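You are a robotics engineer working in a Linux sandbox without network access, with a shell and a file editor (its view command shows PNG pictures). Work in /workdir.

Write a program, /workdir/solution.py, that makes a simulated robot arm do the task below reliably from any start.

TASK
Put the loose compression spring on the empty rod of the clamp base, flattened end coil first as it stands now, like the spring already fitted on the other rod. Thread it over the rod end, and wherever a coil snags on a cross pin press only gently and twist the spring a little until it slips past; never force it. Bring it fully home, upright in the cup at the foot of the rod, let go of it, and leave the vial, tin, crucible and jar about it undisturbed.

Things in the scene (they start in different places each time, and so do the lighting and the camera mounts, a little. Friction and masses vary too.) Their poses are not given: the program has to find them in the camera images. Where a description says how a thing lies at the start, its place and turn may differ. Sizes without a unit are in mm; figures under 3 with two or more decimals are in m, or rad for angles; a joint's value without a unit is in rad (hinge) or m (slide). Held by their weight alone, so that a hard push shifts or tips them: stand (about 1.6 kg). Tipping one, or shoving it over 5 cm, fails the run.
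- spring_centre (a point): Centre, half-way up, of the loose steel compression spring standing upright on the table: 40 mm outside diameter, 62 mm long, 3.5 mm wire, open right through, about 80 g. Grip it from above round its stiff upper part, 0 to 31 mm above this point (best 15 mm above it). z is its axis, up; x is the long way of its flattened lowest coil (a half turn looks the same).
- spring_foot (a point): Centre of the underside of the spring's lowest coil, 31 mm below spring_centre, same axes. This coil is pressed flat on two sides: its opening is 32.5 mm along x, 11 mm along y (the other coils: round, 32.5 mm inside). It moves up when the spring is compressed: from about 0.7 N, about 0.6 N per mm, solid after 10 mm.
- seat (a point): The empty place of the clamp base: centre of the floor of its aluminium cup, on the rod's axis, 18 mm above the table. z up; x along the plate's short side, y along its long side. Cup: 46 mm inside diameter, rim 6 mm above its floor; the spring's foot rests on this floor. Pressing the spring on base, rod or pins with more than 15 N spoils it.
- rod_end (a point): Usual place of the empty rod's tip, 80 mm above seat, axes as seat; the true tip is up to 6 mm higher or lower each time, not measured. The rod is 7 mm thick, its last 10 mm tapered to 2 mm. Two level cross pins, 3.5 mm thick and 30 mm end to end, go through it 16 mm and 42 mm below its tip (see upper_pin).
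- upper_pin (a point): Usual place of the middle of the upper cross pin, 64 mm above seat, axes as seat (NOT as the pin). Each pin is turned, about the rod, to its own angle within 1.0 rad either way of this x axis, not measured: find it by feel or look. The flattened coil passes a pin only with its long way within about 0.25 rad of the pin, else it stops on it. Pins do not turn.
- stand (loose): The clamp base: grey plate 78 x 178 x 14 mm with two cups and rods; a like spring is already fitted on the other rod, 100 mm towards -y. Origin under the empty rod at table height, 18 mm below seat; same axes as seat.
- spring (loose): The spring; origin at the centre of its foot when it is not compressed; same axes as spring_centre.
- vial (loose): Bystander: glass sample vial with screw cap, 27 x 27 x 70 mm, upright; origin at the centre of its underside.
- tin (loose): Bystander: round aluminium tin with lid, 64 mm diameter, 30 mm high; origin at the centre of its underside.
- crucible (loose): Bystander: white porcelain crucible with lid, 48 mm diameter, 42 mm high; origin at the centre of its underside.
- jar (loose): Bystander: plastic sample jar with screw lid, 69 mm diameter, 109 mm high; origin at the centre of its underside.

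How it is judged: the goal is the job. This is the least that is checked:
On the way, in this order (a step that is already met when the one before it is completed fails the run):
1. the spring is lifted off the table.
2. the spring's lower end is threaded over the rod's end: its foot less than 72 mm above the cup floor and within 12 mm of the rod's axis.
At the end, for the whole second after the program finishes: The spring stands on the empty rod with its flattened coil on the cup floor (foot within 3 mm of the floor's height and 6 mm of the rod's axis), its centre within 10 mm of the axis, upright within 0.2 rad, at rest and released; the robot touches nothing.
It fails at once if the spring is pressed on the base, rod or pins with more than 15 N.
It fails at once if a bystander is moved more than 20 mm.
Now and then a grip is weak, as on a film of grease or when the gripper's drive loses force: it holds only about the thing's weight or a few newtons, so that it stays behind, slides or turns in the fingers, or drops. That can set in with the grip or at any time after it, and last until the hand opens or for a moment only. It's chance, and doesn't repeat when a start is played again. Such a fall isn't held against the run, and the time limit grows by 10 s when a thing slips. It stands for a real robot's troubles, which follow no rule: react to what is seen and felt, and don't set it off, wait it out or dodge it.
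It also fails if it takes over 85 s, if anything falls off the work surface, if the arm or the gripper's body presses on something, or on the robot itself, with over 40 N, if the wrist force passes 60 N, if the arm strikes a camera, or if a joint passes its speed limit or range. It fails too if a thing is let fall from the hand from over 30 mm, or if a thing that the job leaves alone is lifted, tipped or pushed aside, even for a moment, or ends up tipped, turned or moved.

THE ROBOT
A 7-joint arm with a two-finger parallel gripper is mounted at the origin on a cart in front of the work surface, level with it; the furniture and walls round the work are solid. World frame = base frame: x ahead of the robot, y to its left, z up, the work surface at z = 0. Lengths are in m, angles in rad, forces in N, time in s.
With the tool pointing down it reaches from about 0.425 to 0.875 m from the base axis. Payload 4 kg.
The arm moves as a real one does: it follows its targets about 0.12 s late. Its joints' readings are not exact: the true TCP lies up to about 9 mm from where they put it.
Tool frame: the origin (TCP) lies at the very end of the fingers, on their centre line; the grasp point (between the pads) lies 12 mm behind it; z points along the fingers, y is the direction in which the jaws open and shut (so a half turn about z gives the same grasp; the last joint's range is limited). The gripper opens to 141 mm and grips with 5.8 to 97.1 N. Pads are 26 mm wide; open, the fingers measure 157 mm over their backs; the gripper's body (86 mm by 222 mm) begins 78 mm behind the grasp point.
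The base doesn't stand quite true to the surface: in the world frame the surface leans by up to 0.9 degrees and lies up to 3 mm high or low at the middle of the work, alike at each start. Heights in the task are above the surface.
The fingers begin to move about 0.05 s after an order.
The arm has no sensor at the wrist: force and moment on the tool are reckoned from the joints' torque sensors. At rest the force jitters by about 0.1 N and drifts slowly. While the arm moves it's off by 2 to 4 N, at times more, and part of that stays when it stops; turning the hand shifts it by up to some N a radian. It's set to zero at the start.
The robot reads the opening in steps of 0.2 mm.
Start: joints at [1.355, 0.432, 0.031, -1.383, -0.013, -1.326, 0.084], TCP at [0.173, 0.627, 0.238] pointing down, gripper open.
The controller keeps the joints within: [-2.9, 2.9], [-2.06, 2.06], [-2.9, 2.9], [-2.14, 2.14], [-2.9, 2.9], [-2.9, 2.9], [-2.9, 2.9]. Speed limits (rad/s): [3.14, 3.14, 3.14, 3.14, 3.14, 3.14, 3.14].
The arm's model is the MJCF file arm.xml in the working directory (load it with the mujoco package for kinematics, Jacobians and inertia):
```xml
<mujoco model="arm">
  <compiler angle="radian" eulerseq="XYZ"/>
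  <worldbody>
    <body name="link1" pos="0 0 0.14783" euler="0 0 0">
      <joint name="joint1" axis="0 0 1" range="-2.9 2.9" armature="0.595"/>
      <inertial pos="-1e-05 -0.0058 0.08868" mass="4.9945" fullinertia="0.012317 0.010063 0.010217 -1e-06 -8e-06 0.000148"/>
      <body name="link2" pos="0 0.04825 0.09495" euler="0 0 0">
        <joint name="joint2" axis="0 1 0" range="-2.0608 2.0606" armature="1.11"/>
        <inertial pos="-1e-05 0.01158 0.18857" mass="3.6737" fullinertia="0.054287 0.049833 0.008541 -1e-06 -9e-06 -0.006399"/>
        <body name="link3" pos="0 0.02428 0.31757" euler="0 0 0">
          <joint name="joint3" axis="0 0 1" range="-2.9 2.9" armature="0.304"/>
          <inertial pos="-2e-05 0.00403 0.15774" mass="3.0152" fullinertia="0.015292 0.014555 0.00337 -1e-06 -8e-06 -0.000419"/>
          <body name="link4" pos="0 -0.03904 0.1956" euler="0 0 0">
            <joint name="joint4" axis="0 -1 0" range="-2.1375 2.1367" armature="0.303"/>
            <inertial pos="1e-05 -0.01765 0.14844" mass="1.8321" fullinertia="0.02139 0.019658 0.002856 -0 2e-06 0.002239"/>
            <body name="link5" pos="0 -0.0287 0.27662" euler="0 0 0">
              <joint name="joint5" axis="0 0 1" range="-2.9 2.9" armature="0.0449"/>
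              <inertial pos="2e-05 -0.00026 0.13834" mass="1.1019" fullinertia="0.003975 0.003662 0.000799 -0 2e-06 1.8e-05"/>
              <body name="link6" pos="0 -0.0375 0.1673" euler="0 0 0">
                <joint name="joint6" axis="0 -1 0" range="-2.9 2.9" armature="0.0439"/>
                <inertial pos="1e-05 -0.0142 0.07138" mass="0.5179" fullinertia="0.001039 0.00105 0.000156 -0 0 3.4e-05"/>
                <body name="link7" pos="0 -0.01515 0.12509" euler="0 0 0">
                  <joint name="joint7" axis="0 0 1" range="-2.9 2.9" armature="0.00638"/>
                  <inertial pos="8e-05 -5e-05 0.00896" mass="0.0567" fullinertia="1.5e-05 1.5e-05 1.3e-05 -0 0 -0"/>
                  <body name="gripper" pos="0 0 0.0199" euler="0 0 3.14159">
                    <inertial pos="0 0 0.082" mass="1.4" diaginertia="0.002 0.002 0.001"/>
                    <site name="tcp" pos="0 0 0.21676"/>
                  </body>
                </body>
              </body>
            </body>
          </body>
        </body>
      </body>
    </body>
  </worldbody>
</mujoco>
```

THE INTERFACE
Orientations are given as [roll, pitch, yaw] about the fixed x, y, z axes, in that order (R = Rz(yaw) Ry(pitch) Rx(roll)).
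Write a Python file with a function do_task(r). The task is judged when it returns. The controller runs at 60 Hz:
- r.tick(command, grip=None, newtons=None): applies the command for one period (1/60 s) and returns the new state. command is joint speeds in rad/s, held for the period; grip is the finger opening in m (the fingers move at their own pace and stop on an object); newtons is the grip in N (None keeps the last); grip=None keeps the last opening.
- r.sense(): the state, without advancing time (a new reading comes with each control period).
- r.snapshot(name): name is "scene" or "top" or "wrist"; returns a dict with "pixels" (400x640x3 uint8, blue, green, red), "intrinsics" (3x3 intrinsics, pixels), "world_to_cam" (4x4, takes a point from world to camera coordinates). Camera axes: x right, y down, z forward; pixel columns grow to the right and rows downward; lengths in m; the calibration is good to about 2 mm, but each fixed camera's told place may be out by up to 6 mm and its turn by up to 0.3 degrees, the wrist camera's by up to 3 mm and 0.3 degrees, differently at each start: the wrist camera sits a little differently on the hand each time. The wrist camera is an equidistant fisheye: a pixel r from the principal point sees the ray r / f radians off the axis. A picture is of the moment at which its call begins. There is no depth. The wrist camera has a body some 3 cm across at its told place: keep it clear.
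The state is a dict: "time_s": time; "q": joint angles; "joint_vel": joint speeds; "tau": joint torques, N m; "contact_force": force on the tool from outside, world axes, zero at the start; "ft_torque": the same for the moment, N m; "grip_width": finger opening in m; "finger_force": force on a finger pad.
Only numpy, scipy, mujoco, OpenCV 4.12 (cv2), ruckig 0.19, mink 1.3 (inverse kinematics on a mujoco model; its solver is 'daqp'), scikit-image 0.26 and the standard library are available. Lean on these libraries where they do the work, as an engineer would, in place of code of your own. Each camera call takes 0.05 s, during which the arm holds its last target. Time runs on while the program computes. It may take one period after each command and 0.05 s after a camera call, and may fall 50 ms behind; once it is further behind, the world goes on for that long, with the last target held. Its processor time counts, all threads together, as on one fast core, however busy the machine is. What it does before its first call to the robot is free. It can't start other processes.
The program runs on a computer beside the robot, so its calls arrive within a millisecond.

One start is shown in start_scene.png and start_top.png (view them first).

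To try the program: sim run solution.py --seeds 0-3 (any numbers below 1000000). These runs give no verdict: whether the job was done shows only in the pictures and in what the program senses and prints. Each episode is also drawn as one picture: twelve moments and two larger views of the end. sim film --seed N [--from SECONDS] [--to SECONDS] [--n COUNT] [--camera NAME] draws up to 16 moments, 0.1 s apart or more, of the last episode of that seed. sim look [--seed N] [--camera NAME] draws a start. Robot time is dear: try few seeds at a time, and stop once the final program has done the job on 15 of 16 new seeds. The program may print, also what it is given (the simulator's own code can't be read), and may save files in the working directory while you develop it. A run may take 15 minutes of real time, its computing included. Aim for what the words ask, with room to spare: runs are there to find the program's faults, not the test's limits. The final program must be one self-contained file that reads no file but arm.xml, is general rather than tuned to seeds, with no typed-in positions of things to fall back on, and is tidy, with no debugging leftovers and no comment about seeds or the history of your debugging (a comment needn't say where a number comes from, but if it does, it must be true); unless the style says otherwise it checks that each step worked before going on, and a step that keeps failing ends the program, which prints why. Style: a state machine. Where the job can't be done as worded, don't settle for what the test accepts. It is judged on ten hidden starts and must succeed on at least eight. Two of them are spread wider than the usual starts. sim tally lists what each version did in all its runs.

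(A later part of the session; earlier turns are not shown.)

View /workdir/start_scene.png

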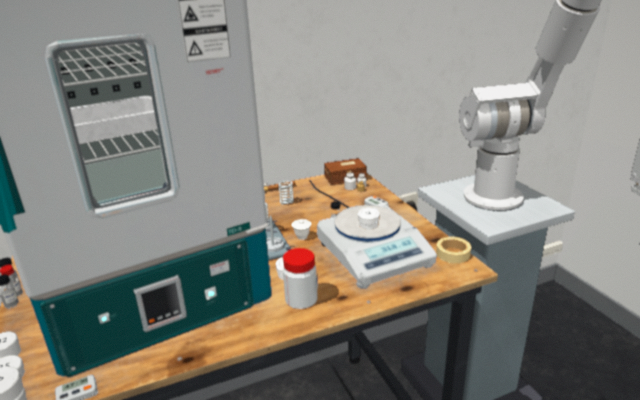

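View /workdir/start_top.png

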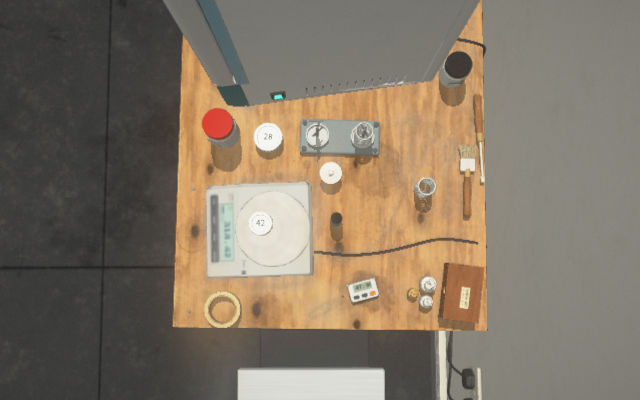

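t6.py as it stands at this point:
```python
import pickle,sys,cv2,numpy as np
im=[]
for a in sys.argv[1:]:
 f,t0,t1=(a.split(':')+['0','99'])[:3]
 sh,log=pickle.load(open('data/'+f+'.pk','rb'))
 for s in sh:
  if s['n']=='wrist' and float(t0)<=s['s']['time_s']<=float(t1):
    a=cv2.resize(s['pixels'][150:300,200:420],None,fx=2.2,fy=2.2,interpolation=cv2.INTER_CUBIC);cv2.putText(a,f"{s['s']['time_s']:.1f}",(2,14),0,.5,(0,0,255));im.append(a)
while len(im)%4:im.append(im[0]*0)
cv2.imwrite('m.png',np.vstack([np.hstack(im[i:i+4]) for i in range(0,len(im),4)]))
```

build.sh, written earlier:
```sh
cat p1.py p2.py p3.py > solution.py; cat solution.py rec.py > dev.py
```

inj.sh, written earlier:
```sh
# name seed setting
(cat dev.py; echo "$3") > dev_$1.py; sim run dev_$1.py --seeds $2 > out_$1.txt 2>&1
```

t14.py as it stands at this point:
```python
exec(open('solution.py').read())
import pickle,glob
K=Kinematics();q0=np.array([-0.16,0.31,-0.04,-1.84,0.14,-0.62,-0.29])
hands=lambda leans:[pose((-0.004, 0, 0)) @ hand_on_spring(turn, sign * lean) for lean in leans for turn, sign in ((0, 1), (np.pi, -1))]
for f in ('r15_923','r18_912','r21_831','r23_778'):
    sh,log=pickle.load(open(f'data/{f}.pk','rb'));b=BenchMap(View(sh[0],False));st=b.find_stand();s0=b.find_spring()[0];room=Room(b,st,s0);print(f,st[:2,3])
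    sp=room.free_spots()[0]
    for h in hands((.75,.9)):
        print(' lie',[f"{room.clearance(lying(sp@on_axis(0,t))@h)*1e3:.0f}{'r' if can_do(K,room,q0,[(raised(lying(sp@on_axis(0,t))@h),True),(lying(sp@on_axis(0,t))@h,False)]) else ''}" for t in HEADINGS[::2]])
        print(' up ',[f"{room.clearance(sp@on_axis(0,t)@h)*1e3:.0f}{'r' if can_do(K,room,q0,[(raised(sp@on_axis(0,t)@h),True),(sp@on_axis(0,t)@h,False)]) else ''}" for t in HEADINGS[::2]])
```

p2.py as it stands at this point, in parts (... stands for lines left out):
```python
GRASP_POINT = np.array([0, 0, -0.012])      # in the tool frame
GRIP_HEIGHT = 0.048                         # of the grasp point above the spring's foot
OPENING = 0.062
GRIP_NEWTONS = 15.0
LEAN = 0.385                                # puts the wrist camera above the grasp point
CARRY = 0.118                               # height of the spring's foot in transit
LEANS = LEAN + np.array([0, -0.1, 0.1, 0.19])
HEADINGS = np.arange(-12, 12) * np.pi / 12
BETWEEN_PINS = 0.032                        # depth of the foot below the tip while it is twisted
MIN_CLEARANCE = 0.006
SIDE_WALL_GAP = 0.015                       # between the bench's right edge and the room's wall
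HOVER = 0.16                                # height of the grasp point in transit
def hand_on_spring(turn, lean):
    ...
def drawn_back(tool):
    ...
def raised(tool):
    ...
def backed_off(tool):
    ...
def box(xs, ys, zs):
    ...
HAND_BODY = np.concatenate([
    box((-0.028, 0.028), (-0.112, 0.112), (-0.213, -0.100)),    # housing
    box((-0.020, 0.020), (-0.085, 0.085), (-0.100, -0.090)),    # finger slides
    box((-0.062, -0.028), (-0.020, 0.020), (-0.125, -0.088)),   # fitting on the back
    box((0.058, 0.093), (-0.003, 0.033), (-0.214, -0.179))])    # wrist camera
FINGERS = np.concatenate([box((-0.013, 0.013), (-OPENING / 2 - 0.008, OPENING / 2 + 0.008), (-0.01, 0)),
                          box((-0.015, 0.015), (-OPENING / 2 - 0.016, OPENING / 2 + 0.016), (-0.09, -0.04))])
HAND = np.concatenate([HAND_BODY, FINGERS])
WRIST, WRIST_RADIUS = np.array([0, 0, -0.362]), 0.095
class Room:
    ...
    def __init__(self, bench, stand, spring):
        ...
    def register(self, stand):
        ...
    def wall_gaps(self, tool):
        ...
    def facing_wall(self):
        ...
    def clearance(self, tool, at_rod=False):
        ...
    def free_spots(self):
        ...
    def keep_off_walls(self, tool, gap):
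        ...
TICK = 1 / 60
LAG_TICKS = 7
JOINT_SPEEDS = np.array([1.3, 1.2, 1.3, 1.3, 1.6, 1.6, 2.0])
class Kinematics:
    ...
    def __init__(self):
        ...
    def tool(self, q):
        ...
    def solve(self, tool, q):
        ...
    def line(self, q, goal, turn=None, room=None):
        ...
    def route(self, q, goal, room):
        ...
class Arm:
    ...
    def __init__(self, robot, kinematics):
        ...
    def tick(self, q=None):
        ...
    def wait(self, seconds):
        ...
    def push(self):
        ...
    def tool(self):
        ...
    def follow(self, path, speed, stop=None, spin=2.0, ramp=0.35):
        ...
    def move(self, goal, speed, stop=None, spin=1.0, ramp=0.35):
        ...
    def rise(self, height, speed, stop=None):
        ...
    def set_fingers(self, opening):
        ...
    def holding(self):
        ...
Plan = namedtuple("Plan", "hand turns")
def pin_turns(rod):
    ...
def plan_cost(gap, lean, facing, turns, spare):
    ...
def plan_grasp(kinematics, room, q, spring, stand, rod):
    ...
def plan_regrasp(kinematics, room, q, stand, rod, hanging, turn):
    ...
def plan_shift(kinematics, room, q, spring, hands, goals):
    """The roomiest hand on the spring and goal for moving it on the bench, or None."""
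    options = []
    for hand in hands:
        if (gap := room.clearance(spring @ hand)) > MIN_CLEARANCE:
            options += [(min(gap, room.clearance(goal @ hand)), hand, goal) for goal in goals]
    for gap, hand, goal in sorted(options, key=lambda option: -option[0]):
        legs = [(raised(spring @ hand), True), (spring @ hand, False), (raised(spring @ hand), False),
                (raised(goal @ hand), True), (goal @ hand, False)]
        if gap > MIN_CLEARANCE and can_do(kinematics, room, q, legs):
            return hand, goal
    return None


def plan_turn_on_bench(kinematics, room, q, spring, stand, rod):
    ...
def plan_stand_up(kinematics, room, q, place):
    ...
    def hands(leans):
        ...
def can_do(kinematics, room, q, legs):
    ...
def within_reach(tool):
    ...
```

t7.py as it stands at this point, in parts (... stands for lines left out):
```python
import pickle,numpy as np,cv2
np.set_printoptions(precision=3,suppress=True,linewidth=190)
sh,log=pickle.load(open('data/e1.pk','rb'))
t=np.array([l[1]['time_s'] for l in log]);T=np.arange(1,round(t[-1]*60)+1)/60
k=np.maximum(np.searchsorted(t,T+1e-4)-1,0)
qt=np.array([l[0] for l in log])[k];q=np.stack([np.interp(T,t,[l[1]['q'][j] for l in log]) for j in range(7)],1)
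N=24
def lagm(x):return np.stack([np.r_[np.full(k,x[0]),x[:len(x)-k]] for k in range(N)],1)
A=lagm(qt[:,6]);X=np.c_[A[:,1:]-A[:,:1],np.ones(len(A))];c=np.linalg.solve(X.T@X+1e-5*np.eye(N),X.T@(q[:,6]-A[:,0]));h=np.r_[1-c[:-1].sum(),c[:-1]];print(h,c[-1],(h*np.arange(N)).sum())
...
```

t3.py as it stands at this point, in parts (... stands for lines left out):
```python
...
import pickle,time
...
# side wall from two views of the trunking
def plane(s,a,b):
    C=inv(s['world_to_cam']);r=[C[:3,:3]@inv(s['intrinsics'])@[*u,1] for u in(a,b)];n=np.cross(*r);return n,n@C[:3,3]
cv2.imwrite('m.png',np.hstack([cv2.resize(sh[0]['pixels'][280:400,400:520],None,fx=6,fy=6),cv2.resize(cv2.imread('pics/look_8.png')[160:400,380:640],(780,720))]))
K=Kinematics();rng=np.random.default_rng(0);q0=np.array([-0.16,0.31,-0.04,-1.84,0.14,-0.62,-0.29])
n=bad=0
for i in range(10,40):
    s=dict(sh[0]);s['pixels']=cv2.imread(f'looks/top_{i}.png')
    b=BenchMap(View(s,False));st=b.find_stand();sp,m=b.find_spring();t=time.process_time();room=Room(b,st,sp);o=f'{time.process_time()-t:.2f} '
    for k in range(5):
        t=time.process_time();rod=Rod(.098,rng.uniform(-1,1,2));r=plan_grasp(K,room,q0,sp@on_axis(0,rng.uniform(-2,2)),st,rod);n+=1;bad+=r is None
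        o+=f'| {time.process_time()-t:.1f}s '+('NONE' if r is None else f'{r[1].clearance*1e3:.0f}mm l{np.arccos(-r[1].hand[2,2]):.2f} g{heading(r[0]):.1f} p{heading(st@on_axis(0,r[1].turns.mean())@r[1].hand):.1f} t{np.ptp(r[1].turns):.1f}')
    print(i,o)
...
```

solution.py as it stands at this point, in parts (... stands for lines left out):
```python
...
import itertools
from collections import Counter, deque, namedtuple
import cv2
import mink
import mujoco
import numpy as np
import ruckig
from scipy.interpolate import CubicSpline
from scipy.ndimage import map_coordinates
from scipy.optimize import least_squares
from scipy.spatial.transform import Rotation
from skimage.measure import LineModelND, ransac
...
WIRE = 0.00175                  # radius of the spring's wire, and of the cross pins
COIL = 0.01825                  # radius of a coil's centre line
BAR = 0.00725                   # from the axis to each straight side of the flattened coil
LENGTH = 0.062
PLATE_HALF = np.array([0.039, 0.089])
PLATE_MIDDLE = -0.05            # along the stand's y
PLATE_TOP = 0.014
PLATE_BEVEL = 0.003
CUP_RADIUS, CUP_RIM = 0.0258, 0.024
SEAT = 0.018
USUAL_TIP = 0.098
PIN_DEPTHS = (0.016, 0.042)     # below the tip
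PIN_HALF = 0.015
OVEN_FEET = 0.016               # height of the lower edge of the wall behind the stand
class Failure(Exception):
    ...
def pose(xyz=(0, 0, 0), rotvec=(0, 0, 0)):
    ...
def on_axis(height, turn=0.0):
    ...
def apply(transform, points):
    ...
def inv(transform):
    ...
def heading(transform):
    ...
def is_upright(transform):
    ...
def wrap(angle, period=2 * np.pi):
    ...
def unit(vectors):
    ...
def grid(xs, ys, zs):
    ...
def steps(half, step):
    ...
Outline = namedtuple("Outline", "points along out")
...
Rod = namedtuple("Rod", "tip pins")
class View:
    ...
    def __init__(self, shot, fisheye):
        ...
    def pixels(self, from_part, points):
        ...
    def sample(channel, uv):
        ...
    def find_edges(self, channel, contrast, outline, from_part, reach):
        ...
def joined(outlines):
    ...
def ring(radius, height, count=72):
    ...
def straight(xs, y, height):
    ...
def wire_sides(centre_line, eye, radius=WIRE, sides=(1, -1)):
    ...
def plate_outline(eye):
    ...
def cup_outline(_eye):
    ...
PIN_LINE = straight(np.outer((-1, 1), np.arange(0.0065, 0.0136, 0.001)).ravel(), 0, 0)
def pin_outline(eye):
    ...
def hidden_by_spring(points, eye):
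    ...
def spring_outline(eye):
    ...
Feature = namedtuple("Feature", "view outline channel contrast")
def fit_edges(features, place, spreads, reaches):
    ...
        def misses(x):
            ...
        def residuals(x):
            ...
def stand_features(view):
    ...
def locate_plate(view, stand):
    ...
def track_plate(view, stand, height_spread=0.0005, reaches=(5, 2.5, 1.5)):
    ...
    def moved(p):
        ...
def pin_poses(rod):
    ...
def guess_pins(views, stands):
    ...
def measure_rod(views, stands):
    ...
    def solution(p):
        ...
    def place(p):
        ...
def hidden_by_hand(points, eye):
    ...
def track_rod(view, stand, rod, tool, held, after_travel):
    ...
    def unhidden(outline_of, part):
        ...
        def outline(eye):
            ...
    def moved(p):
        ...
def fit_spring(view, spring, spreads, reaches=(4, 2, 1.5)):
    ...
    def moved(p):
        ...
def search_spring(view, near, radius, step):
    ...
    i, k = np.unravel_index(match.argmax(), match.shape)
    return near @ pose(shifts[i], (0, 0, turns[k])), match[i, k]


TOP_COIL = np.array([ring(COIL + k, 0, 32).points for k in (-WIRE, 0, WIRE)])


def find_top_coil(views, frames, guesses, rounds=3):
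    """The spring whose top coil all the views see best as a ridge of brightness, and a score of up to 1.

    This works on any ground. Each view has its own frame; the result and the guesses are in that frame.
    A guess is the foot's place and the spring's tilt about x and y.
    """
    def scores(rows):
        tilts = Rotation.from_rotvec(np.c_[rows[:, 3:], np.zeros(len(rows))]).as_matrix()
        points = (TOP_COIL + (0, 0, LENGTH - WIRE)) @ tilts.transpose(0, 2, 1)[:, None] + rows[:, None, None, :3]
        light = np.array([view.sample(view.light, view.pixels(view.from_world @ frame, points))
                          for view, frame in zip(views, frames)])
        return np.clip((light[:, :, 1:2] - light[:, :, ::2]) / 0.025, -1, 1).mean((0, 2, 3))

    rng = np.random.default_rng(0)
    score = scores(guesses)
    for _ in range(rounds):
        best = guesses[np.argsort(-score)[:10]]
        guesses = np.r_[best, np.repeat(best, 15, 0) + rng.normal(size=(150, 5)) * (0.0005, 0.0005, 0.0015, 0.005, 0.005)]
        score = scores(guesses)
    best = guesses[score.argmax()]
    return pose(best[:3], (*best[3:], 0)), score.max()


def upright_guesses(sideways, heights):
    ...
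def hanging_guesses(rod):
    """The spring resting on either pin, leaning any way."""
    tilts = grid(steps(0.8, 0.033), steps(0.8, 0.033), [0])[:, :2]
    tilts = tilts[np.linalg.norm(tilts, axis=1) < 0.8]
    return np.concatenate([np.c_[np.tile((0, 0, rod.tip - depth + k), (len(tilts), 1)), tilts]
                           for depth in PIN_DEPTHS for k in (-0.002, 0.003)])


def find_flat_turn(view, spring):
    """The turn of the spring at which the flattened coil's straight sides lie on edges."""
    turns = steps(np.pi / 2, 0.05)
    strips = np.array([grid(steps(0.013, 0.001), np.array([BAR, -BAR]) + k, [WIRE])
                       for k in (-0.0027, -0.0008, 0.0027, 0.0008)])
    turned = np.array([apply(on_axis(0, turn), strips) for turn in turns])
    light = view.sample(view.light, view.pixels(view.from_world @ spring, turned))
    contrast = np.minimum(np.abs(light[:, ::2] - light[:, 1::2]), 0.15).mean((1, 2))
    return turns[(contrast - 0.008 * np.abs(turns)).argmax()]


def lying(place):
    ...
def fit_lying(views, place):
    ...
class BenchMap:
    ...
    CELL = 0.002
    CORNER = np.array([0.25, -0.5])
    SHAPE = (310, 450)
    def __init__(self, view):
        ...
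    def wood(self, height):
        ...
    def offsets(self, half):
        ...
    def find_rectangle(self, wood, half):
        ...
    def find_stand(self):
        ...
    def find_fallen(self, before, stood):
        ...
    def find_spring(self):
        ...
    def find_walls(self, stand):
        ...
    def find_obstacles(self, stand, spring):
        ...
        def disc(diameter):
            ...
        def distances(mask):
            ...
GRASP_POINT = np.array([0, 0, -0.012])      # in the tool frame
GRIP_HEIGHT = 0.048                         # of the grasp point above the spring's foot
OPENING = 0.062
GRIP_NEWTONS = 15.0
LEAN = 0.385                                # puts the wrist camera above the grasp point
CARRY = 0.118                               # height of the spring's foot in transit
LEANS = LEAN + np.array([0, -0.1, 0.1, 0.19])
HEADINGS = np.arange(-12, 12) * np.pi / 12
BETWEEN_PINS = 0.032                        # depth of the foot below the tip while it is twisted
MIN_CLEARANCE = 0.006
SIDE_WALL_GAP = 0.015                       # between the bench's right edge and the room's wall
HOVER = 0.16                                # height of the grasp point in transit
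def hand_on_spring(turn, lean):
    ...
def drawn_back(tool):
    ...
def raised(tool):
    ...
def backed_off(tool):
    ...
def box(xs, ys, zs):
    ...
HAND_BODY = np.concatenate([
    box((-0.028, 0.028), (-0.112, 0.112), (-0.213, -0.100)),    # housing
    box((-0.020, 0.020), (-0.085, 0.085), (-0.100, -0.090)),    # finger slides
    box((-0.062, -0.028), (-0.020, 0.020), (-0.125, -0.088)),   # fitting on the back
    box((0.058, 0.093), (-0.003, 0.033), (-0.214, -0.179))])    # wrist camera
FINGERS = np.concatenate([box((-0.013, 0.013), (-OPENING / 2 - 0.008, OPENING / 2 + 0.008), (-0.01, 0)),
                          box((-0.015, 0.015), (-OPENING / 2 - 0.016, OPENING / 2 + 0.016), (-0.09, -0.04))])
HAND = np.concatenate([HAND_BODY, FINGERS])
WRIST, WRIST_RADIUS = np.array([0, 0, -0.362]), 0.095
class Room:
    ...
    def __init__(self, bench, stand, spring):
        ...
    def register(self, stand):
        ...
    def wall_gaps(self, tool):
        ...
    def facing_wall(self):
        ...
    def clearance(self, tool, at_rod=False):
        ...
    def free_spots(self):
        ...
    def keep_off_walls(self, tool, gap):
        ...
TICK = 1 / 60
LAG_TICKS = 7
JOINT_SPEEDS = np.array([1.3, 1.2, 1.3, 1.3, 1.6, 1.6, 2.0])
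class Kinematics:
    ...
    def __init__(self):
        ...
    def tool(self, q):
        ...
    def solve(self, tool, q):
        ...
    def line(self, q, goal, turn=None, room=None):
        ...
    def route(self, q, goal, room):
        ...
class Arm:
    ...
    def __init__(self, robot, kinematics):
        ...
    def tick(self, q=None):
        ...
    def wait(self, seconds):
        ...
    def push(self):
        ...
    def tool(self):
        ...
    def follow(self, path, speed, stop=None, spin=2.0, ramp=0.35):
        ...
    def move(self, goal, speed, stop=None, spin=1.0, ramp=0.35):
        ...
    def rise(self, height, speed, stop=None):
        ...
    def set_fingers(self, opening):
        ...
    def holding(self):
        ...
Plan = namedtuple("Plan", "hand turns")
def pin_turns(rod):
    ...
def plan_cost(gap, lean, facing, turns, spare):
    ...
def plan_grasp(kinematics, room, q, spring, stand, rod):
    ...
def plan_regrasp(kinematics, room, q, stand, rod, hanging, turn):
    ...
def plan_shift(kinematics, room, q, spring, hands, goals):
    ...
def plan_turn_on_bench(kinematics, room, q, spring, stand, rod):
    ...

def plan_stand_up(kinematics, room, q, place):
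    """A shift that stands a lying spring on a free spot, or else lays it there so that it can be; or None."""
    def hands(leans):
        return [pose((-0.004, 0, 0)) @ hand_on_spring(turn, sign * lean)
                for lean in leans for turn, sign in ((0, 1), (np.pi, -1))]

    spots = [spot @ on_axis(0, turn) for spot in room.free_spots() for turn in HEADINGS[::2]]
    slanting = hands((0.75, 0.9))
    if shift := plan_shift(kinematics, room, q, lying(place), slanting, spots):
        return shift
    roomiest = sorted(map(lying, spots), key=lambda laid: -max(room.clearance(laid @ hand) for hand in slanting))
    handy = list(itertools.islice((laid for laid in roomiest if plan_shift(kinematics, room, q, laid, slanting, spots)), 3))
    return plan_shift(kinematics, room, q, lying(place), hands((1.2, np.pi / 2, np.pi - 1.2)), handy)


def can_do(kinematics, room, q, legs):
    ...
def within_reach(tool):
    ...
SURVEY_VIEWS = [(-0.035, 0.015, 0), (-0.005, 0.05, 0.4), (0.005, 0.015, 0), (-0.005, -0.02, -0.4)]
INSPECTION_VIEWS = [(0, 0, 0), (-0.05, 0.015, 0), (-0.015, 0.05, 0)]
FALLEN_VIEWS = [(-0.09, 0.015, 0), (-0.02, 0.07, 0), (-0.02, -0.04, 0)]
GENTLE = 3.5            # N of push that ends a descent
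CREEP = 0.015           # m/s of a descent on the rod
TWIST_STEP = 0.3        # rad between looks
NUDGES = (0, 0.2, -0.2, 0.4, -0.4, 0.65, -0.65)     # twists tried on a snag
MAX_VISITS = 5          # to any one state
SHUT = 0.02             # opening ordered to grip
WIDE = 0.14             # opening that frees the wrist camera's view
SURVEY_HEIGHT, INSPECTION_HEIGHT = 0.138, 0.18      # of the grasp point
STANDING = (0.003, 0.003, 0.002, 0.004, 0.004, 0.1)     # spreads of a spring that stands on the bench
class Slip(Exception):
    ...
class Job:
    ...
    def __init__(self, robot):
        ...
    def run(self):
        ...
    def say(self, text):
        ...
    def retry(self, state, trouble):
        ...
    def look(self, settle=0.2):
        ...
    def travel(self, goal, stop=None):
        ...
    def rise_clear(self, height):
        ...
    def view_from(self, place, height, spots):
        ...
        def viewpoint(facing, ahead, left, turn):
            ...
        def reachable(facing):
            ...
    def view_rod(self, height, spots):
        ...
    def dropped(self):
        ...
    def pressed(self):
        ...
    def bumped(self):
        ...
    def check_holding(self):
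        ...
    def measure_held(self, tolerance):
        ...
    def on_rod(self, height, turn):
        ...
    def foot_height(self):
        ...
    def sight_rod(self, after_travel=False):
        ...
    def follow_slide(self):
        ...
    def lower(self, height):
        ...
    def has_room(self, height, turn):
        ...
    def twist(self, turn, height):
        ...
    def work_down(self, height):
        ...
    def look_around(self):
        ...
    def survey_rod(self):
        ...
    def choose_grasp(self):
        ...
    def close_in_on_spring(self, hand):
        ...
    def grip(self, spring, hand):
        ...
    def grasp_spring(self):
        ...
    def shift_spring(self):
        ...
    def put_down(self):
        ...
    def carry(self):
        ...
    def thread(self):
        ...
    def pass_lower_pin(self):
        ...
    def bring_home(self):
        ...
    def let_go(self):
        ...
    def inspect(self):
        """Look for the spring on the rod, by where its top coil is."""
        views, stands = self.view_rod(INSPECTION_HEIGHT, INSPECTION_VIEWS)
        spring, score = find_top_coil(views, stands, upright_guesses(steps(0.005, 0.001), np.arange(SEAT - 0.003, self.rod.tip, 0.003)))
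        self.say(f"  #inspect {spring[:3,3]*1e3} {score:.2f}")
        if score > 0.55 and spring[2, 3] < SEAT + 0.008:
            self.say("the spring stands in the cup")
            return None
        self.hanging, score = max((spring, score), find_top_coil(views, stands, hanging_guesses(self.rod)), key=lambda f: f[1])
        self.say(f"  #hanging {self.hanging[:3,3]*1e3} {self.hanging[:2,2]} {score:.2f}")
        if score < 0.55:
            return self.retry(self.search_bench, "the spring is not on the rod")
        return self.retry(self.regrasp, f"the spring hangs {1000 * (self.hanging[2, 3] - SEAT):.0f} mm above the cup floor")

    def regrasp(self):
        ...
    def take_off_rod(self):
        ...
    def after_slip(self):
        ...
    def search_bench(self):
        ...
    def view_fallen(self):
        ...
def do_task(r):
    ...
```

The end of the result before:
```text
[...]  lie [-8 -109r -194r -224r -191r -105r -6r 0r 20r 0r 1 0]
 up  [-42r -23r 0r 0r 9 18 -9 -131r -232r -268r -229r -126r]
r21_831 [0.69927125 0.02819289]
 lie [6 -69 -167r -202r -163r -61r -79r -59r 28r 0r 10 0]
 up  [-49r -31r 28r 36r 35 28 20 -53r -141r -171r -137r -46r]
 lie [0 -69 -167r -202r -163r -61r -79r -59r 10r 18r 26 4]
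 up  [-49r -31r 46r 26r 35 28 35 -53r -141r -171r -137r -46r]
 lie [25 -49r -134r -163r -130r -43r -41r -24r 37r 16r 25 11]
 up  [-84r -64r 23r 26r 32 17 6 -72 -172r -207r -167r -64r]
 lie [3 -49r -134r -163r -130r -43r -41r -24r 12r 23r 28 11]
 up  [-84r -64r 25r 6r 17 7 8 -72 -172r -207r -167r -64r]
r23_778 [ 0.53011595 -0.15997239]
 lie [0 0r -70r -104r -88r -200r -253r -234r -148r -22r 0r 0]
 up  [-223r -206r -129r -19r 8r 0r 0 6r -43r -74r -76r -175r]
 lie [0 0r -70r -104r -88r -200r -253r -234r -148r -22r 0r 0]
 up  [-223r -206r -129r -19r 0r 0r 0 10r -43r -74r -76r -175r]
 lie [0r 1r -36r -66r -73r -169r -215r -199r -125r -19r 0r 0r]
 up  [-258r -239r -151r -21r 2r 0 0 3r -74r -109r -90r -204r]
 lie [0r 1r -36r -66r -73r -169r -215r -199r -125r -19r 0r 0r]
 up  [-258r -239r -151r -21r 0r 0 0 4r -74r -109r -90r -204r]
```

```bash
cd /workdir; sed -i 's/for turn in HEADINGS\[::2\]\]/for turn in HEADINGS]/' p2.py; sh build.sh; cat > t14.py <<'E'
exec(open('solution.py').read())
import pickle,glob
K=Kinematics();q0=np.array([-0.16,0.31,-0.04,-1.84,0.14,-0.62,-0.29])
hands=lambda leans:[pose((-0.004, 0, 0)) @ hand_on_spring(turn, sign * lean) for lean in leans for turn, sign in ((0, 1), (np.pi, -1))]
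for f in ('r15_923','r18_912','r21_831','r23_778'):
    sh,log=pickle.load(open(f'data/{f}.pk','rb'));b=BenchMap(View(sh[0],False));st=b.find_stand();s0=b.find_spring()[0];room=Room(b,st,s0)
    spots=[s@on_axis(0,t) for s in room.free_spots() for t in HEADINGS]
    hd=[lying(s) for s in spots if plan_shift(K,room,q0,lying(s),hands((.75,.9)),spots)];print(f,st[:2,3],s0[:2,3],len(hd))
    for u in(0,.3,.6):
      xy=s0[:2,3]*(1-u)+st[:2,3]*u;o=[]
      for t in HEADINGS[::3]:
        L=lying(pose((*xy,0),(0,0,t)));o.append(f"{max(room.clearance(L@h) for h in hands((1.2,1.57,1.94)))*1e3:.0f}{'y' if plan_shift(K,room,q0,L,hands((1.2,1.57,1.94)),hd[:3]) else ''}")
      print('  ',u,*o, '|',[round(room.clearance(hd[0]@h)*1e3) for h in hands((1.2,1.57,1.94))] if hd else '')
E
OMP_NUM_THREADS=1 python t14.py
```

```text
r15_923 [ 0.64345494 -0.10123343] [ 0.547 -0.053] 11
   0 0 0 8 8y 0 0 4 3 | [17, 17, 43, 43, -13, -13]
   0.3 0 4 0 2 0 0 4 11y | [17, 17, 43, 43, -13, -13]
   0.6 2 0 0 0 0 0 0 4 | [17, 17, 43, 43, -13, -13]
r18_912 [ 0.5792532  -0.11067033] [ 0.478 -0.225] 4
   0 50y 30y 0 4 22y 6 0 24y | [29, 14, 19, 19, -68, -68]
   0.3 27y 4 0 0 2 0 0 4 | [29, 14, 19, 19, -68, -68]
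   0.6 4 0 0 0 0 0 0 0 | [29, 14, 19, 19, -68, -68]
r21_831 [0.69927125 0.02819289] [ 0.473 -0.232] 17
   0 42y 46y 41y 42y 42y 55y 47y 47y | [38, 35, 50, 50, -7, -7]
   0.3 16y 41y 33y 6y 0 11y 0 3 | [38, 35, 50, 50, -7, -7]
   0.6 0 0 0 0 0 0 0 0 | [38, 35, 50, 50, -7, -7]
r23_778 [ 0.53011595 -0.15997239] [ 0.409 -0.156] 4
   0 0 4 8y 25y 29y 0 0 14y | [27, 0, 29, 22, -91, -91]
   0.3 30y 24y 4 0 10y 3 0 15y | [27, 0, 29, 22, -91, -91]
   0.6 8y 0 0 0 0 0 0 0 | [27, 0, 29, 22, -91, -91]
```

```bash
cd /workdir; sed -i 's/(gap := room.clearance(spring @ hand)) > MIN_CLEARANCE/(gap := room.clearance(spring @ hand)) > MIN_CLEARANCE \/ 2/; s/        if gap > MIN_CLEARANCE and can_do(kinematics, room, q, legs)/        if gap > MIN_CLEARANCE \/ 2 and can_do(kinematics, room, q, legs)/' p2.py; sh build.sh
sh inj.sh B 12 "INJ=('thread',1.6,.5)"; sh inj.sh C 105 "INJ=('carry',2.0,.5)"; sh inj.sh D 36 "INJ=('grasp spring',5.3,1.2)
_pg=plan_grasp;N=[0]
def plan_grasp(*a):
    N[0]+=1
    return None if N[0]==2 else _pg(*a)"; for k in B C D; do echo == $k; awk '/choose grasp/{p=1} p||/^seed|peaks/' out_$k.txt | grep -v "#rod\|#lower"| cut -c1-150; done
```

```text
== B
seed 12: ran (45.53 s, 1.27 s of it while the program computed)
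  peaks (forces smoothed over 0.04 s; joint_speed as a share of its limit): {'wrist_N': 7.47, 'joint_speed': 0.63}
      6.3 s  choose grasp
      6.3 s    #[-0.496  0.298] lean 0.38 grasp -2.76
      6.3 s  grasp spring
      8.6 s    #0.76 0.86 [-2.548 -0.575 -1.226] -0.06
     11.9 s    #held 0.73 [-1.638 -0.238 -1.161] [-0.001  0.017] 0.005 w 0.0385 14.9
     12.8 s    #held 0.73 [ 0.136 -0.022 -0.16 ] [-0.002  0.   ] -0.004 w 0.0385 14.9
     12.8 s  carry
     14.1 s    #held 0.74 [ 0.095  0.003 -0.047] [-0.002 -0.   ] 0.008 w 0.0385 14.9
     16.0 s  thread
     18.3 s    the spring has left the fingers
     18.3 s  after slip
     18.3 s  let go
     19.6 s  inspect
     22.2 s    #inspect [-2.234  3.874 28.635] 0.29
     22.2 s    #hanging [-0.32   0.609 49.945] [-0.141  0.419] 0.67
     22.2 s    the spring hangs 32 mm above the cup floor
     22.2 s  regrasp
     28.0 s    #turned -0.12 from -0.50
     28.0 s  pass lower pin
     36.6 s  bring home
     39.0 s  let go
     41.4 s  inspect
     44.1 s    #inspect [-0.16  -1.902 17.573] 0.88
     44.1 s  the spring stands in the cup
    /workdir/data/r25_680.pk
seed 12 drawn, picture: /workdir/pics/film_28_12.png
1 run
== C
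seed 105: ran (85.1 s, 2.93 s of it while the program computed)
  peaks (forces smoothed over 0.04 s; joint_speed as a share of its limit): {'wrist_N': 6.05, 'joint_speed': 0.67}
      6.3 s  choose grasp
      6.3 s    #[-0.417  0.6  ] lean 0.58 grasp -2.58
      6.3 s  grasp spring
      8.6 s    #0.89 0.97 [-1.85  -0.737 -3.319] -0.04
     12.0 s    #held 0.76 [-2.017  0.564 -0.44 ] [-0.001  0.019] 0.007 w 0.0386 15.0
     12.9 s    #held 0.76 [ 0.013  0.01  -0.107] [0. 0.] -0.005 w 0.0386 15.0
     12.9 s  carry
     14.1 s    #held 0.74 [-0.    -0.007 -0.019] [-0.     0.001] 0.003 w 0.0386 15.0
     15.5 s    the spring has left the fingers
     15.5 s  after slip
     16.2 s  search bench
     18.6 s    #0.30 0.53 [ 0.646 -0.13 ]
     18.6 s    the spring has fallen over
     18.6 s  view fallen
     24.1 s    #0.70 [ 0.634 -0.13  -0.008] 0.13
     24.1 s  shift spring
     30.7 s  put down
     35.5 s  view fallen
     39.7 s    #0.73 [ 0.482 -0.263 -0.005] 1.06
     39.7 s  shift spring
     48.6 s  put down
     53.2 s  choose grasp
     53.2 s    #[-0.417  0.6  ] lean 0.58 grasp -1.64
     53.2 s  grasp spring
     54.2 s    #0.86 0.99 [-4.41   0.694 -4.072] 0.21
     54.2 s    the flattened coil lies at another angle than planned for
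     54.2 s  choose grasp
     54.2 s    #[-0.417  0.6  ] lean 0.58 grasp -1.43
     54.2 s  grasp spring
     55.1 s    #0.91 0.98 [ 0.605 -0.267 -1.363] -0.02
     58.4 s    #held 0.82 [ 0.355  0.513 -0.14 ] [0.002 0.012] -0.003 w 0.0386 15.0
     59.3 s    #held 0.81 [-0.107 -0.037 -0.163] [0.002 0.001] -0.002 w 0.0386 15.0
     59.3 s  carry
     60.6 s    #held 0.80 [0.009 0.059 0.093] [ 0.001 -0.001] 0.005 w 0.0386 15.0
     61.9 s  thread
     67.5 s  pass lower pin
     76.1 s  bring home
     78.5 s  let go
     80.8 s  inspect
     83.6 s    #inspect [-0.697 -1.161 18.289] 0.88
     83.6 s  the spring stands in the cup
    /workdir/data/r26_148.pk
seed 105 drawn, picture: /workdir/pics/film_29_105.png
1 run
== D
seed 36: ran (49.98 s, 0.77 s of it while the program computed)
  peaks (forces smoothed over 0.04 s; joint_speed as a share of its limit): {'wrist_N': 3.29, 'joint_speed': 0.63}
      6.2 s  choose grasp
      6.2 s    #[0.041 0.041] lean 0.38 grasp -2.75
      6.2 s  grasp spring
      8.5 s    #0.74 0.86 [-0.653  0.678 -2.546] 0.01
     11.8 s    #held 0.80 [-0.851  1.005  0.087] [-0.001 -0.   ] -0.004 w 0.0414 0.0
     12.7 s    #held 0.82 [ 1.749  1.386 -8.972] [-0.002 -0.003] -0.003 w 0.0416 0.0
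     12.7 s    the spring has moved in the fingers
     12.7 s  after slip
     12.7 s  put down
     15.1 s  choose grasp
     15.1 s    the spring must first be turned on the bench
     15.1 s  shift spring
     15.9 s    #0.75 0.86 [-1.073 -0.525 -1.469] 0.01
     20.8 s  put down
     25.5 s  choose grasp
     25.5 s    #[0.041 0.041] lean 0.38 grasp -2.14
     25.5 s  grasp spring
     26.2 s    #0.77 0.84 [ 1.146 -0.098 -1.306] -0.01
     29.5 s    #held 0.75 [ 0.349  0.865 -0.272] [-0.001  0.006] -0.005 w 0.0385 15.0
     30.4 s    #held 0.77 [-0.061 -0.025 -0.094] [0.001 0.   ] -0.001 w 0.0385 15.0
     30.4 s  carry
     31.7 s    #held 0.82 [ 0.017  0.043 -0.01 ] [-0.     0.002] -0.001 w 0.0385 15.0
     33.4 s  thread
     38.3 s  pass lower pin
     40.9 s  bring home
     43.7 s  let go
     46.1 s  inspect
     48.5 s    #inspect [-0.488 -0.643 19.341] 0.93
     48.5 s  the spring stands in the cup
    /workdir/data/r27_39.pk
seed 36 drawn, picture: /workdir/pics/film_30_36.png
1 run
```

```bash
cd /workdir; sim film --seed 105 --from 26 --to 56 --n 12 --camera top; python t6.py r25_680:19:33; grep "#rod\|#lower" out_B.txt | tail -12 | cut -c1-150
```

View /workdir/m.png

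View /workdir/pics/film_29_105.png

```text
picture: /workdir/pics/part_0_105.png
     16.2 s    #rod [0.9  0.96 1.  ] moved [-0.2  0.2 -0.3] foot [ -1.8  -0.3 119.8] turn -0.49 slid [-0. -0.  0.] 0.94 0.94 w 0.0385 14.9
     17.5 s    #rod [0.88 1.   1.  ] moved [ 0.1 -0.  -0.2] foot [ -0.    0.  102.3] turn -0.50 slid [-0. -0.  0.] 0.97 0.97 w 0.0385 14.9
     28.0 s    #rod [0.74 1.   0.43] moved [ 1.6 -0.5  0.1] foot [-3.  -2.8 50.1] turn -0.49 slid [ 3.15  -0.584 -1.134] 0.47 0.11 w 0.0383 15.0
     29.9 s    #rod [0.62 0.83 0.5 ] moved [-0.2  0.3 -0. ] foot [ 0.1 -1.1 65.1] turn -0.39 slid [ 6.999 -0.302 24.28 ] 0.46 0.27 w 0.0383 15.0
     31.5 s    #rod [0.69 0.93 0.62] moved [0.1 0.3 0. ] foot [ 0.  -0.3 65.6] turn -0.16 slid [  1.237  -3.02  -24.198] 0.50 0.15 w 0.0383 15.0
     33.1 s    #rod [0.74 0.89 0.71] moved [0.3 0.1 0.2] foot [ 0.1 -0.5 65.3] turn 0.07 slid [  0.802  -2.736 -23.913] 0.67 0.18 w 0.0383 15.0
     34.7 s    #rod [0.82 1.   0.62] moved [ 0.3 -0.2  0.2] foot [-0.3 -0.1 64.9] turn 0.30 slid [  0.97   -4.383 -24.082] 0.52 0.24 w 0.0383 15.0
     36.4 s    #lower True 44.8 3.0
     36.6 s    #rod [0.84 1.   0.63] moved [ 0.3 -0.   0.1] foot [ 0.  -0.1 44.3] turn 0.30 slid [ 4.051 -4.777 21.837] 0.47 0.19 w 0.0383 15.0
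     39.0 s    #lower True 14.5 3.0
```

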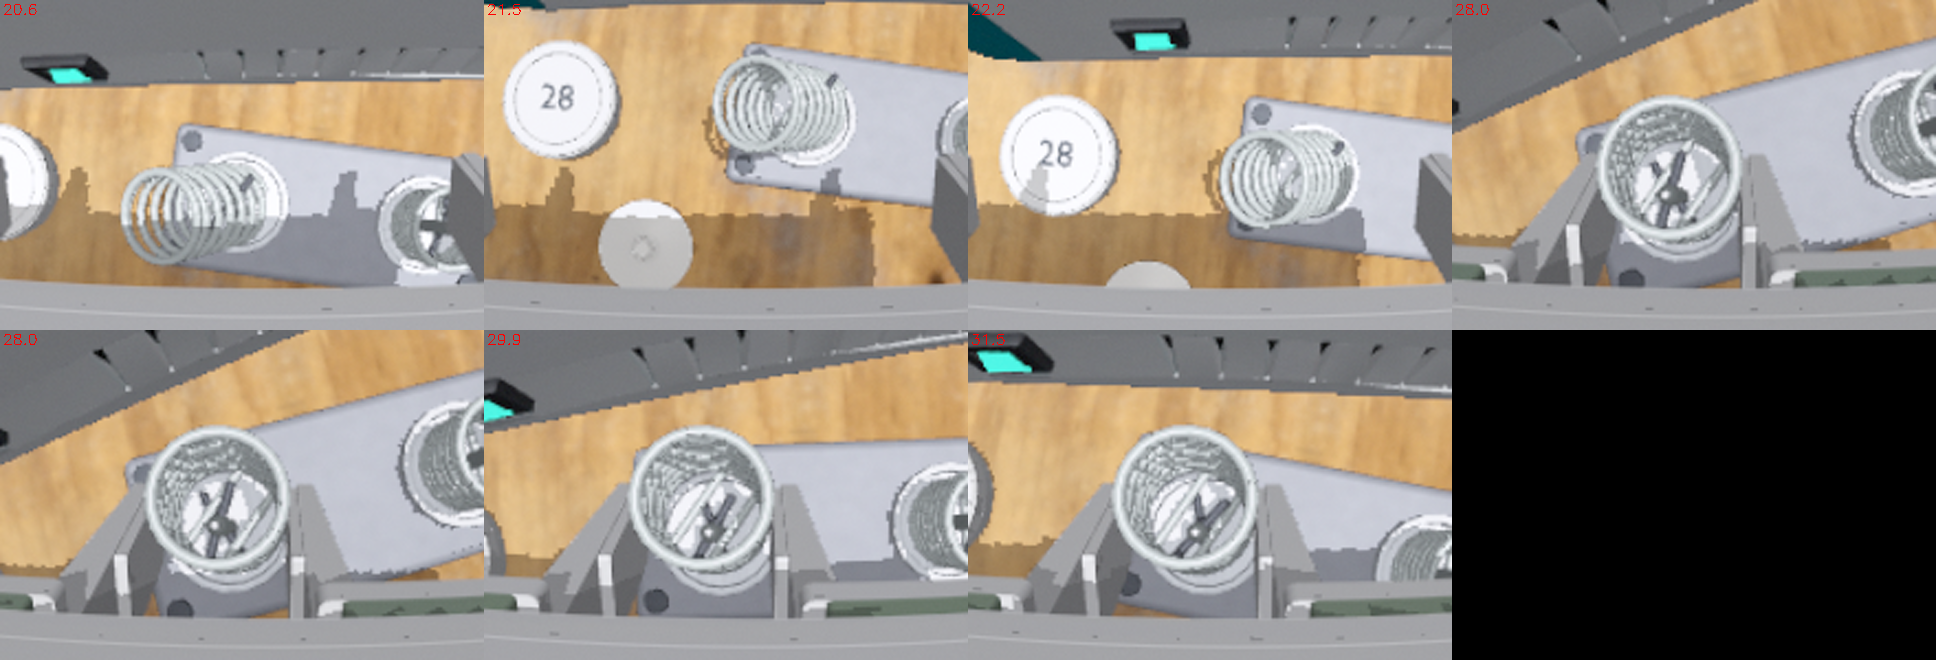

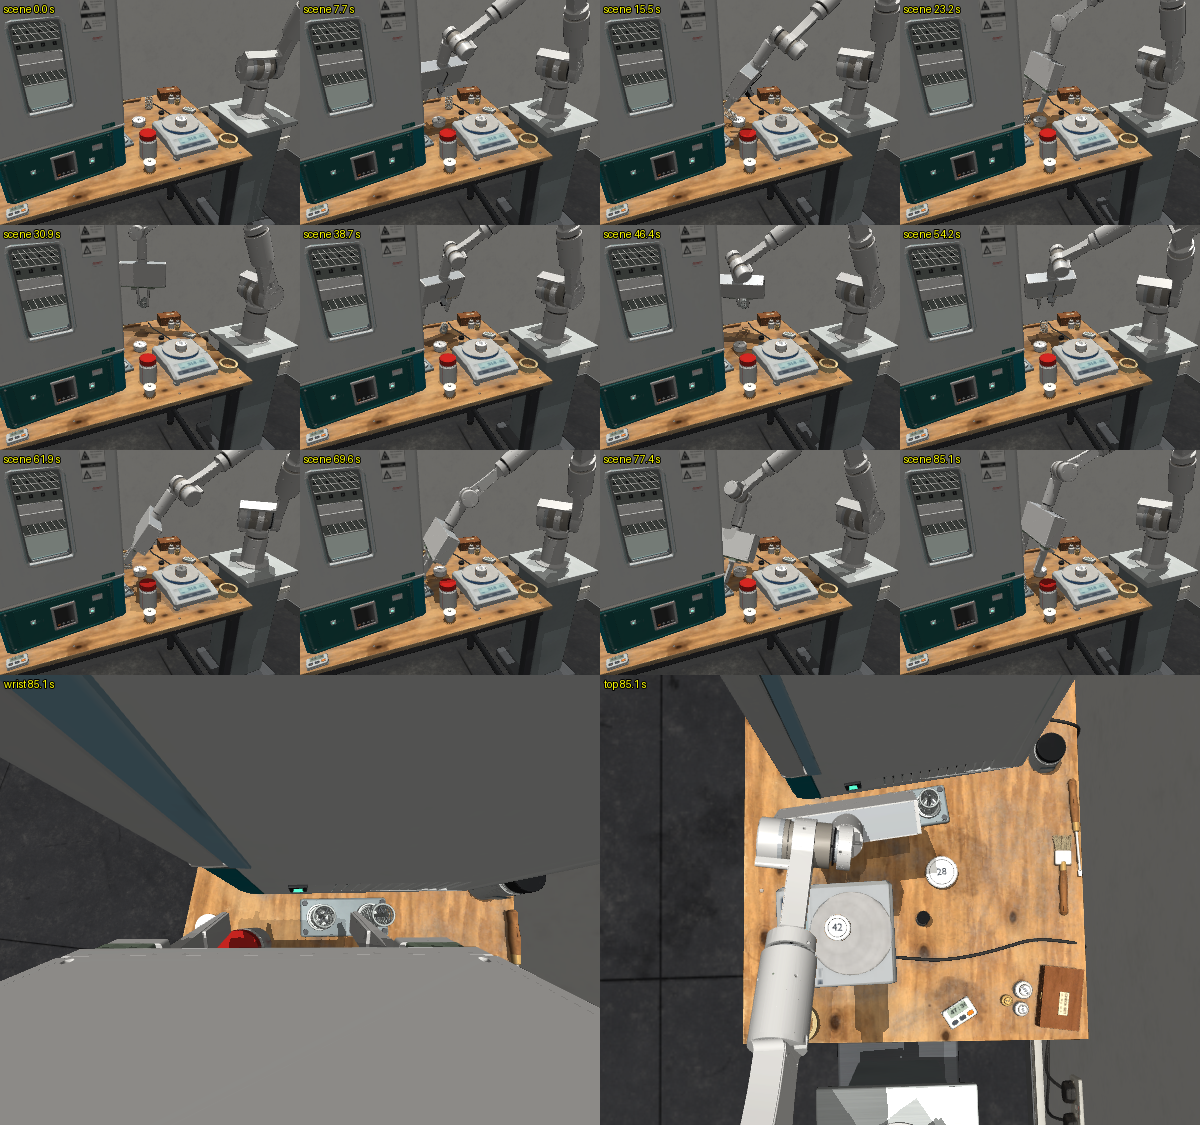

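```bash
cd /workdir; python - <<'E'
s=open('p1.py').read()
a=s.index("def find_top_coil");b=s.index("def find_flat_turn")
s=s[:a]+'''def find_top_coil(views, frames, guesses, rounds=3, tilt_spread=0.0):
    """The spring whose top coil all the views see best as a ridge of brightness, and a score of up to 1.

    This works on any ground. Each view has its own frame; the result and the guesses are in that frame.
    A guess is the place of the top coil's centre and its tilt about x and y. Each round looks about the best.
    """
    def scores(rows):
        tilts = Rotation.from_rotvec(np.c_[rows[:, 3:], np.zeros(len(rows))]).as_matrix()
        points = TOP_COIL @ tilts.transpose(0, 2, 1)[:, None] + rows[:, None, None, :3]
        light = np.array([view.sample(view.light, view.pixels(view.from_world @ frame, points))
                          for view, frame in zip(views, frames)])
        return np.clip((light[:, :, 1:2] - light[:, :, ::2]) / 0.025, -1, 1).mean((0, 2, 3))

    rng = np.random.default_rng(0)
    spreads = (0.0006, 0.0006, 0.002, tilt_spread, tilt_spread)
    score = scores(guesses)
    for _ in range(rounds):
        best = guesses[np.argsort(-score)[:20]]
        guesses = np.r_[best, np.repeat(best, 15, 0) + rng.normal(size=(300, 5)) * spreads]
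        score = scores(guesses)
    best = guesses[score.argmax()]
    return pose(best[:3], (*best[3:], 0)) @ on_axis(WIRE - LENGTH), score.max()


def upright_guesses(sideways, foot_heights):
    return np.pad(grid(sideways, sideways, foot_heights + LENGTH - WIRE), ((0, 0), (0, 2)))


def hanging_guesses(rod):
    """The spring resting on either pin, leaning any way."""
    tilts = grid(steps(0.78, 0.026), steps(0.78, 0.026), [0])
    tilts = tilts[np.linalg.norm(tilts, axis=1) < 0.78]
    tops = Rotation.from_rotvec(tilts).apply((0, 0, LENGTH - WIRE))
    return np.concatenate([np.c_[tops + (0, 0, rod.tip - depth + k), tilts[:, :2]]
                           for depth in PIN_DEPTHS for k in (0.0005, 0.0045)])


'''+s[b:]
open('p1.py','w').write(s)
s=open('p3.py').read()
s=s.replace("find_top_coil(views, stands, hanging_guesses(self.rod))","find_top_coil(views, stands, hanging_guesses(self.rod), 6, 0.05)")
open('p3.py','w').write(s)
E
sh build.sh; cat > t15.py <<'E'
exec(open('solution.py').read())
import pickle,sys,time,glob
np.set_printoptions(precision=2,suppress=True,linewidth=190);K=Kinematics()
for f,t0 in(('r12_786',19),('r25_680',19),('r13_649',15)):
    sh,log=pickle.load(open(f'data/{f}.pk','rb'));w=[s for s in sh if s['n']=='wrist' and s['s']['time_s']>t0][:3];V=[View(s,True) for s in w]
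    for v,s in zip(V,w):v.from_world=s['job']['mount']@v.from_world
    S=[locate_plate(v,s['job']['stand'])[0] for v,s in zip(V,w)];t=time.process_time()
    h,sc=find_top_coil(V,S,hanging_guesses(Rod(*w[0]['job']['rod'])),6,.05);print(f,h[:3,3]*1e3,h[:2,2],sc,time.process_time()-t)
for f in sorted(glob.glob('data/r*')):
    sh,log=pickle.load(open(f,'rb'));o=[]
    for s in sh:
        j=s['job']
        if s['n']!='wrist' or j['held'] is None or not .03<s['s']['grip_width']<.04:continue
        v=View(s,True);v.from_world=j['mount']@v.from_world;sp=K.tool(s['s']['q'])@j['held']
        if np.hypot(*(inv(j['stand'])@sp)[:2,3])>.05:continue
        m,sc=find_top_coil([v],[sp],upright_guesses(steps(0.006, 0.0015), steps(0.024, 0.004)), 2);_,u=find_top_coil([v],[sp],upright_guesses(steps(0.001, 0.0005), steps(0.004, 0.002)), 0)
        o.append((sc-u,sc,u))
    if o:print(f,np.array(max(o)),'min unmoved',round(min(x[2] for x in o),2))
E
OMP_NUM_THREADS=1 python t15.py
for s in $(seq 200 249); do p=$(sim look --seed $s --camera top | awk '{print $2}'); mv $p looks/top_$s.png; done
cat > t16.py <<'E'
exec(open('solution.py').read())
import pickle,time
sh,log=pickle.load(open('data/e1.pk','rb'));K=Kinematics();rng=np.random.default_rng(1);q0=np.array([-0.16,0.31,-0.04,-1.84,0.14,-0.62,-0.29]);c=Counter()
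for i in range(200,250):
    s=dict(sh[0]);s['pixels']=cv2.imread(f'looks/top_{i}.png')
    b=BenchMap(View(s,False));st=b.find_stand();sp,m=b.find_spring();room=Room(b,st,sp);o='';t=time.process_time()
    for k in range(5):
        rod=Rod(.098,rng.uniform(-1,1,2));a=(K,room,q0,sp@on_axis(0,rng.uniform(-2,2)),st,rod);o+='.' if plan_grasp(*a) else 'T' if plan_turn_on_bench(*a) else 'X'
    c.update(o);print(i,st[:2,3].round(2),round(heading(st),2),sp[:2,3].round(2),round(m,2),round(float((st[:2,3]-room.walls[0][0])@room.walls[0][1]),3),o,round((time.process_time()-t)/5,1))
print(c)
E
OMP_NUM_THREADS=1 python t16.py
```

```text
r12_786 [ 2.19 -1.02 58.76] [-0.2   0.45] 0.9850276 0.740063416
r25_680 [ 2.62 -3.01 62.46] [-0.21  0.49] 0.64061075 0.590499004
r13_649 [-5.85 -4.67 56.52] [0.12 0.03] 0.39874974 0.639530315
data/r0_773.pk [0.03 0.88 0.86] min unmoved 0.84
data/r10_461.pk [0. 1. 1.] min unmoved 1.0
data/r11_599.pk [0.03 0.85 0.82] min unmoved 0.82
data/r12_786.pk [0. 1. 1.] min unmoved 0.97
data/r14_10.pk [0.19 0.63 0.44] min unmoved 0.44
data/r15_923.pk [0.03 1.   0.97] min unmoved 0.97
data/r16_861.pk [0.03 0.79 0.77] min unmoved 0.69
data/r17_119.pk [0.02 0.95 0.94] min unmoved 0.94
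data/r18_912.pk [0.01 0.99 0.98] min unmoved 0.98
data/r19_740.pk [0.02 0.99 0.97] min unmoved 0.97
data/r20_954.pk [0.01 1.   0.99] min unmoved 0.99
data/r21_831.pk [0. 1. 1.] min unmoved 1.0
data/r22_671.pk [0.01 0.99 0.98] min unmoved 0.96
data/r23_778.pk [0. 1. 1.] min unmoved 1.0
data/r24_916.pk [0.01 1.   0.99] min unmoved 0.99
data/r25_680.pk [0.49 0.67 0.18] min unmoved 0.11
data/r26_148.pk [0. 1. 1.] min unmoved 1.0
data/r27_39.pk [0. 1. 1.] min unmoved 1.0
data/r2_80.pk [0.1  0.61 0.52] min unmoved 0.51
data/r3_179.pk [0.03 0.99 0.96] min unmoved 0.75
data/r4_611.pk [0.03 0.97 0.94] min unmoved 0.94
data/r6_631.pk [0.02 0.97 0.96] min unmoved 0.96
data/r7_838.pk [0.01 0.99 0.98] min unmoved 0.98
data/r8_355.pk [0.04 0.96 0.92] min unmoved 0.87
data/r9_740.pk [0.   0.97 0.97] min unmoved 0.96
200 [ 0.62 -0.12] -0.05 [ 0.48 -0.22] 0.86 0.089 ..... 0.2
201 [ 0.51 -0.12] 0.11 [ 0.38 -0.08] 0.71 0.188 ..... 0.2
202 [ 0.66 -0.17] 0.18 [ 0.44 -0.18] 0.82 0.08 ..... 0.2
203 [ 0.67 -0.14] -0.03 [ 0.53 -0.18] 0.78 0.065 ..... 0.1
204 [ 0.6  -0.02] -0.02 [ 0.52 -0.19] 0.78 0.115 ..... 0.2
205 [ 0.66 -0.11] -0.02 [ 0.54 -0.26] 0.86 0.084 ..... 0.1
206 [ 0.63 -0.1 ] 0.03 [ 0.52 -0.2 ] 0.76 0.087 ..... 0.1
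207 [ 0.5 -0.1] 0.16 [ 0.45 -0.26] 0.71 0.209 ..... 0.3
208 [ 0.64 -0.16] 0.12 [ 0.54 -0.2 ] 0.82 0.111 ..... 0.2
209 [ 0.6  -0.17] -0.1 [ 0.51 -0.19] 0.76 0.107 ..... 0.2
210 [ 0.67 -0.14] 0.17 [ 0.49 -0.2 ] 0.82 0.08 ..... 0.2
211 [ 0.65 -0.11] 0.17 [ 0.44 -0.25] 0.81 0.065 ..... 0.2
212 [ 0.64 -0.08] 0.25 [ 0.41 -0.26] 0.72 0.103 ..... 0.3
213 [ 0.65 -0.07] 0.06 [ 0.4  -0.16] 0.8 0.081 ..... 0.2
214 [ 0.48 -0.1 ] 0.31 [ 0.38 -0.23] 0.76 0.234 ..... 0.5
215 [ 0.65 -0.07] 0.25 [ 0.5  -0.11] 0.84 0.095 ..... 0.2
216 [ 0.64 -0.02] 0.12 [ 0.4  -0.19] 0.74 0.095 ..... 0.2
217 [ 0.56 -0.12] 0.18 [ 0.52 -0.06] 0.82 0.184 ..... 0.3
218 [ 0.62 -0.15] 0.18 [ 0.4  -0.09] 0.67 0.118 ..... 0.3
219 [ 0.63 -0.11] 0.33 [ 0.54 -0.12] 0.81 0.112 ..... 0.3
220 [ 0.54 -0.07] 0.32 [ 0.39 -0.22] 0.8 0.175 ..... 0.4
221 [ 0.62 -0.1 ] 0.19 [ 0.49 -0.21] 0.84 0.108 ..... 0.3
222 [ 0.54 -0.08] 0.27 [ 0.39 -0.12] 0.76 0.177 ..... 0.4
223 [ 0.56 -0.16] 0.05 [ 0.49 -0.2 ] 0.73 0.154 ..... 0.3
224 [ 0.62 -0.16] -0.05 [ 0.5  -0.29] 0.76 0.1 ..... 0.3
225 [ 0.57 -0.16] -0.03 [ 0.47 -0.16] 0.78 0.151 ..... 0.3
226 [ 0.64 -0.03] 0.25 [ 0.46 -0.12] 0.81 0.086 ..... 0.2
227 [ 0.55 -0.08] 0.07 [ 0.47 -0.11] 0.78 0.16 ..... 0.3
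228 [ 0.66 -0.07] -0.0 [ 0.43 -0.17] 0.8 0.063 ..... 0.2
229 [ 0.63 -0.05] 0.03 [ 0.5  -0.09] 0.77 0.093 ..... 0.2
230 [ 0.65 -0.19] 0.34 [ 0.52 -0.09] 0.84 0.098 ..... 0.2
231 [ 0.55 -0.07] 0.1 [ 0.45 -0.13] 0.75 0.157 ..... 0.3
232 [ 0.66 -0.12] -0.01 [ 0.53 -0.11] 0.82 0.056 ..... 0.2
233 [ 0.64 -0.07] 0.1 [ 0.51 -0.21] 0.78 0.084 ..... 0.2
234 [ 0.68 -0.08] 0.04 [ 0.5  -0.18] 0.81 0.044 ..... 0.2
235 [ 0.57 -0.05] -0.1 [ 0.45 -0.21] 0.8 0.138 ..... 0.4
236 [ 0.63 -0.09] 0.24 [ 0.4  -0.15] 0.78 0.079 ..... 0.2
237 [ 0.64 -0.15] 0.22 [ 0.42 -0.21] 0.73 0.074 ..... 0.2
238 [0.6  0.05] 0.14 [ 0.46 -0.24] 0.75 0.091 ..... 0.2
239 [ 0.61 -0.04] 0.03 [ 0.44 -0.16] 0.81 0.099 ..... 0.2
240 [ 0.67 -0.08] 0.1 [ 0.55 -0.14] 0.86 0.079 ..... 0.2
241 [ 0.57 -0.08] 0.07 [ 0.47 -0.19] 0.78 0.134 ..... 0.3
242 [ 0.63 -0.06] -0.03 [ 0.38 -0.21] 0.71 0.109 ..... 0.1
243 [ 0.64 -0.13] 0.28 [ 0.54 -0.24] 0.78 0.078 ..... 0.1
244 [ 0.61 -0.04] 0.16 [ 0.42 -0.2 ] 0.78 0.107 ..... 0.1
245 [ 0.54 -0.16] -0.03 [ 0.39 -0.16] 0.75 0.194 ..... 0.2
246 [ 0.61 -0.07] 0.2 [ 0.49 -0.24] 0.8 0.096 ..... 0.1
247 [ 0.47 -0.1 ] 0.13 [ 0.36 -0.15] 0.6 0.24 ..... 0.3
248 [ 0.59 -0.06] 0.24 [ 0.42 -0.2 ] 0.77 0.113 ..... 0.3
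249 [ 0.55 -0.1 ] -0.09 [ 0.38 -0.21] 0.78 0.184 ..... 0.2
Counter({'.': 250})
```

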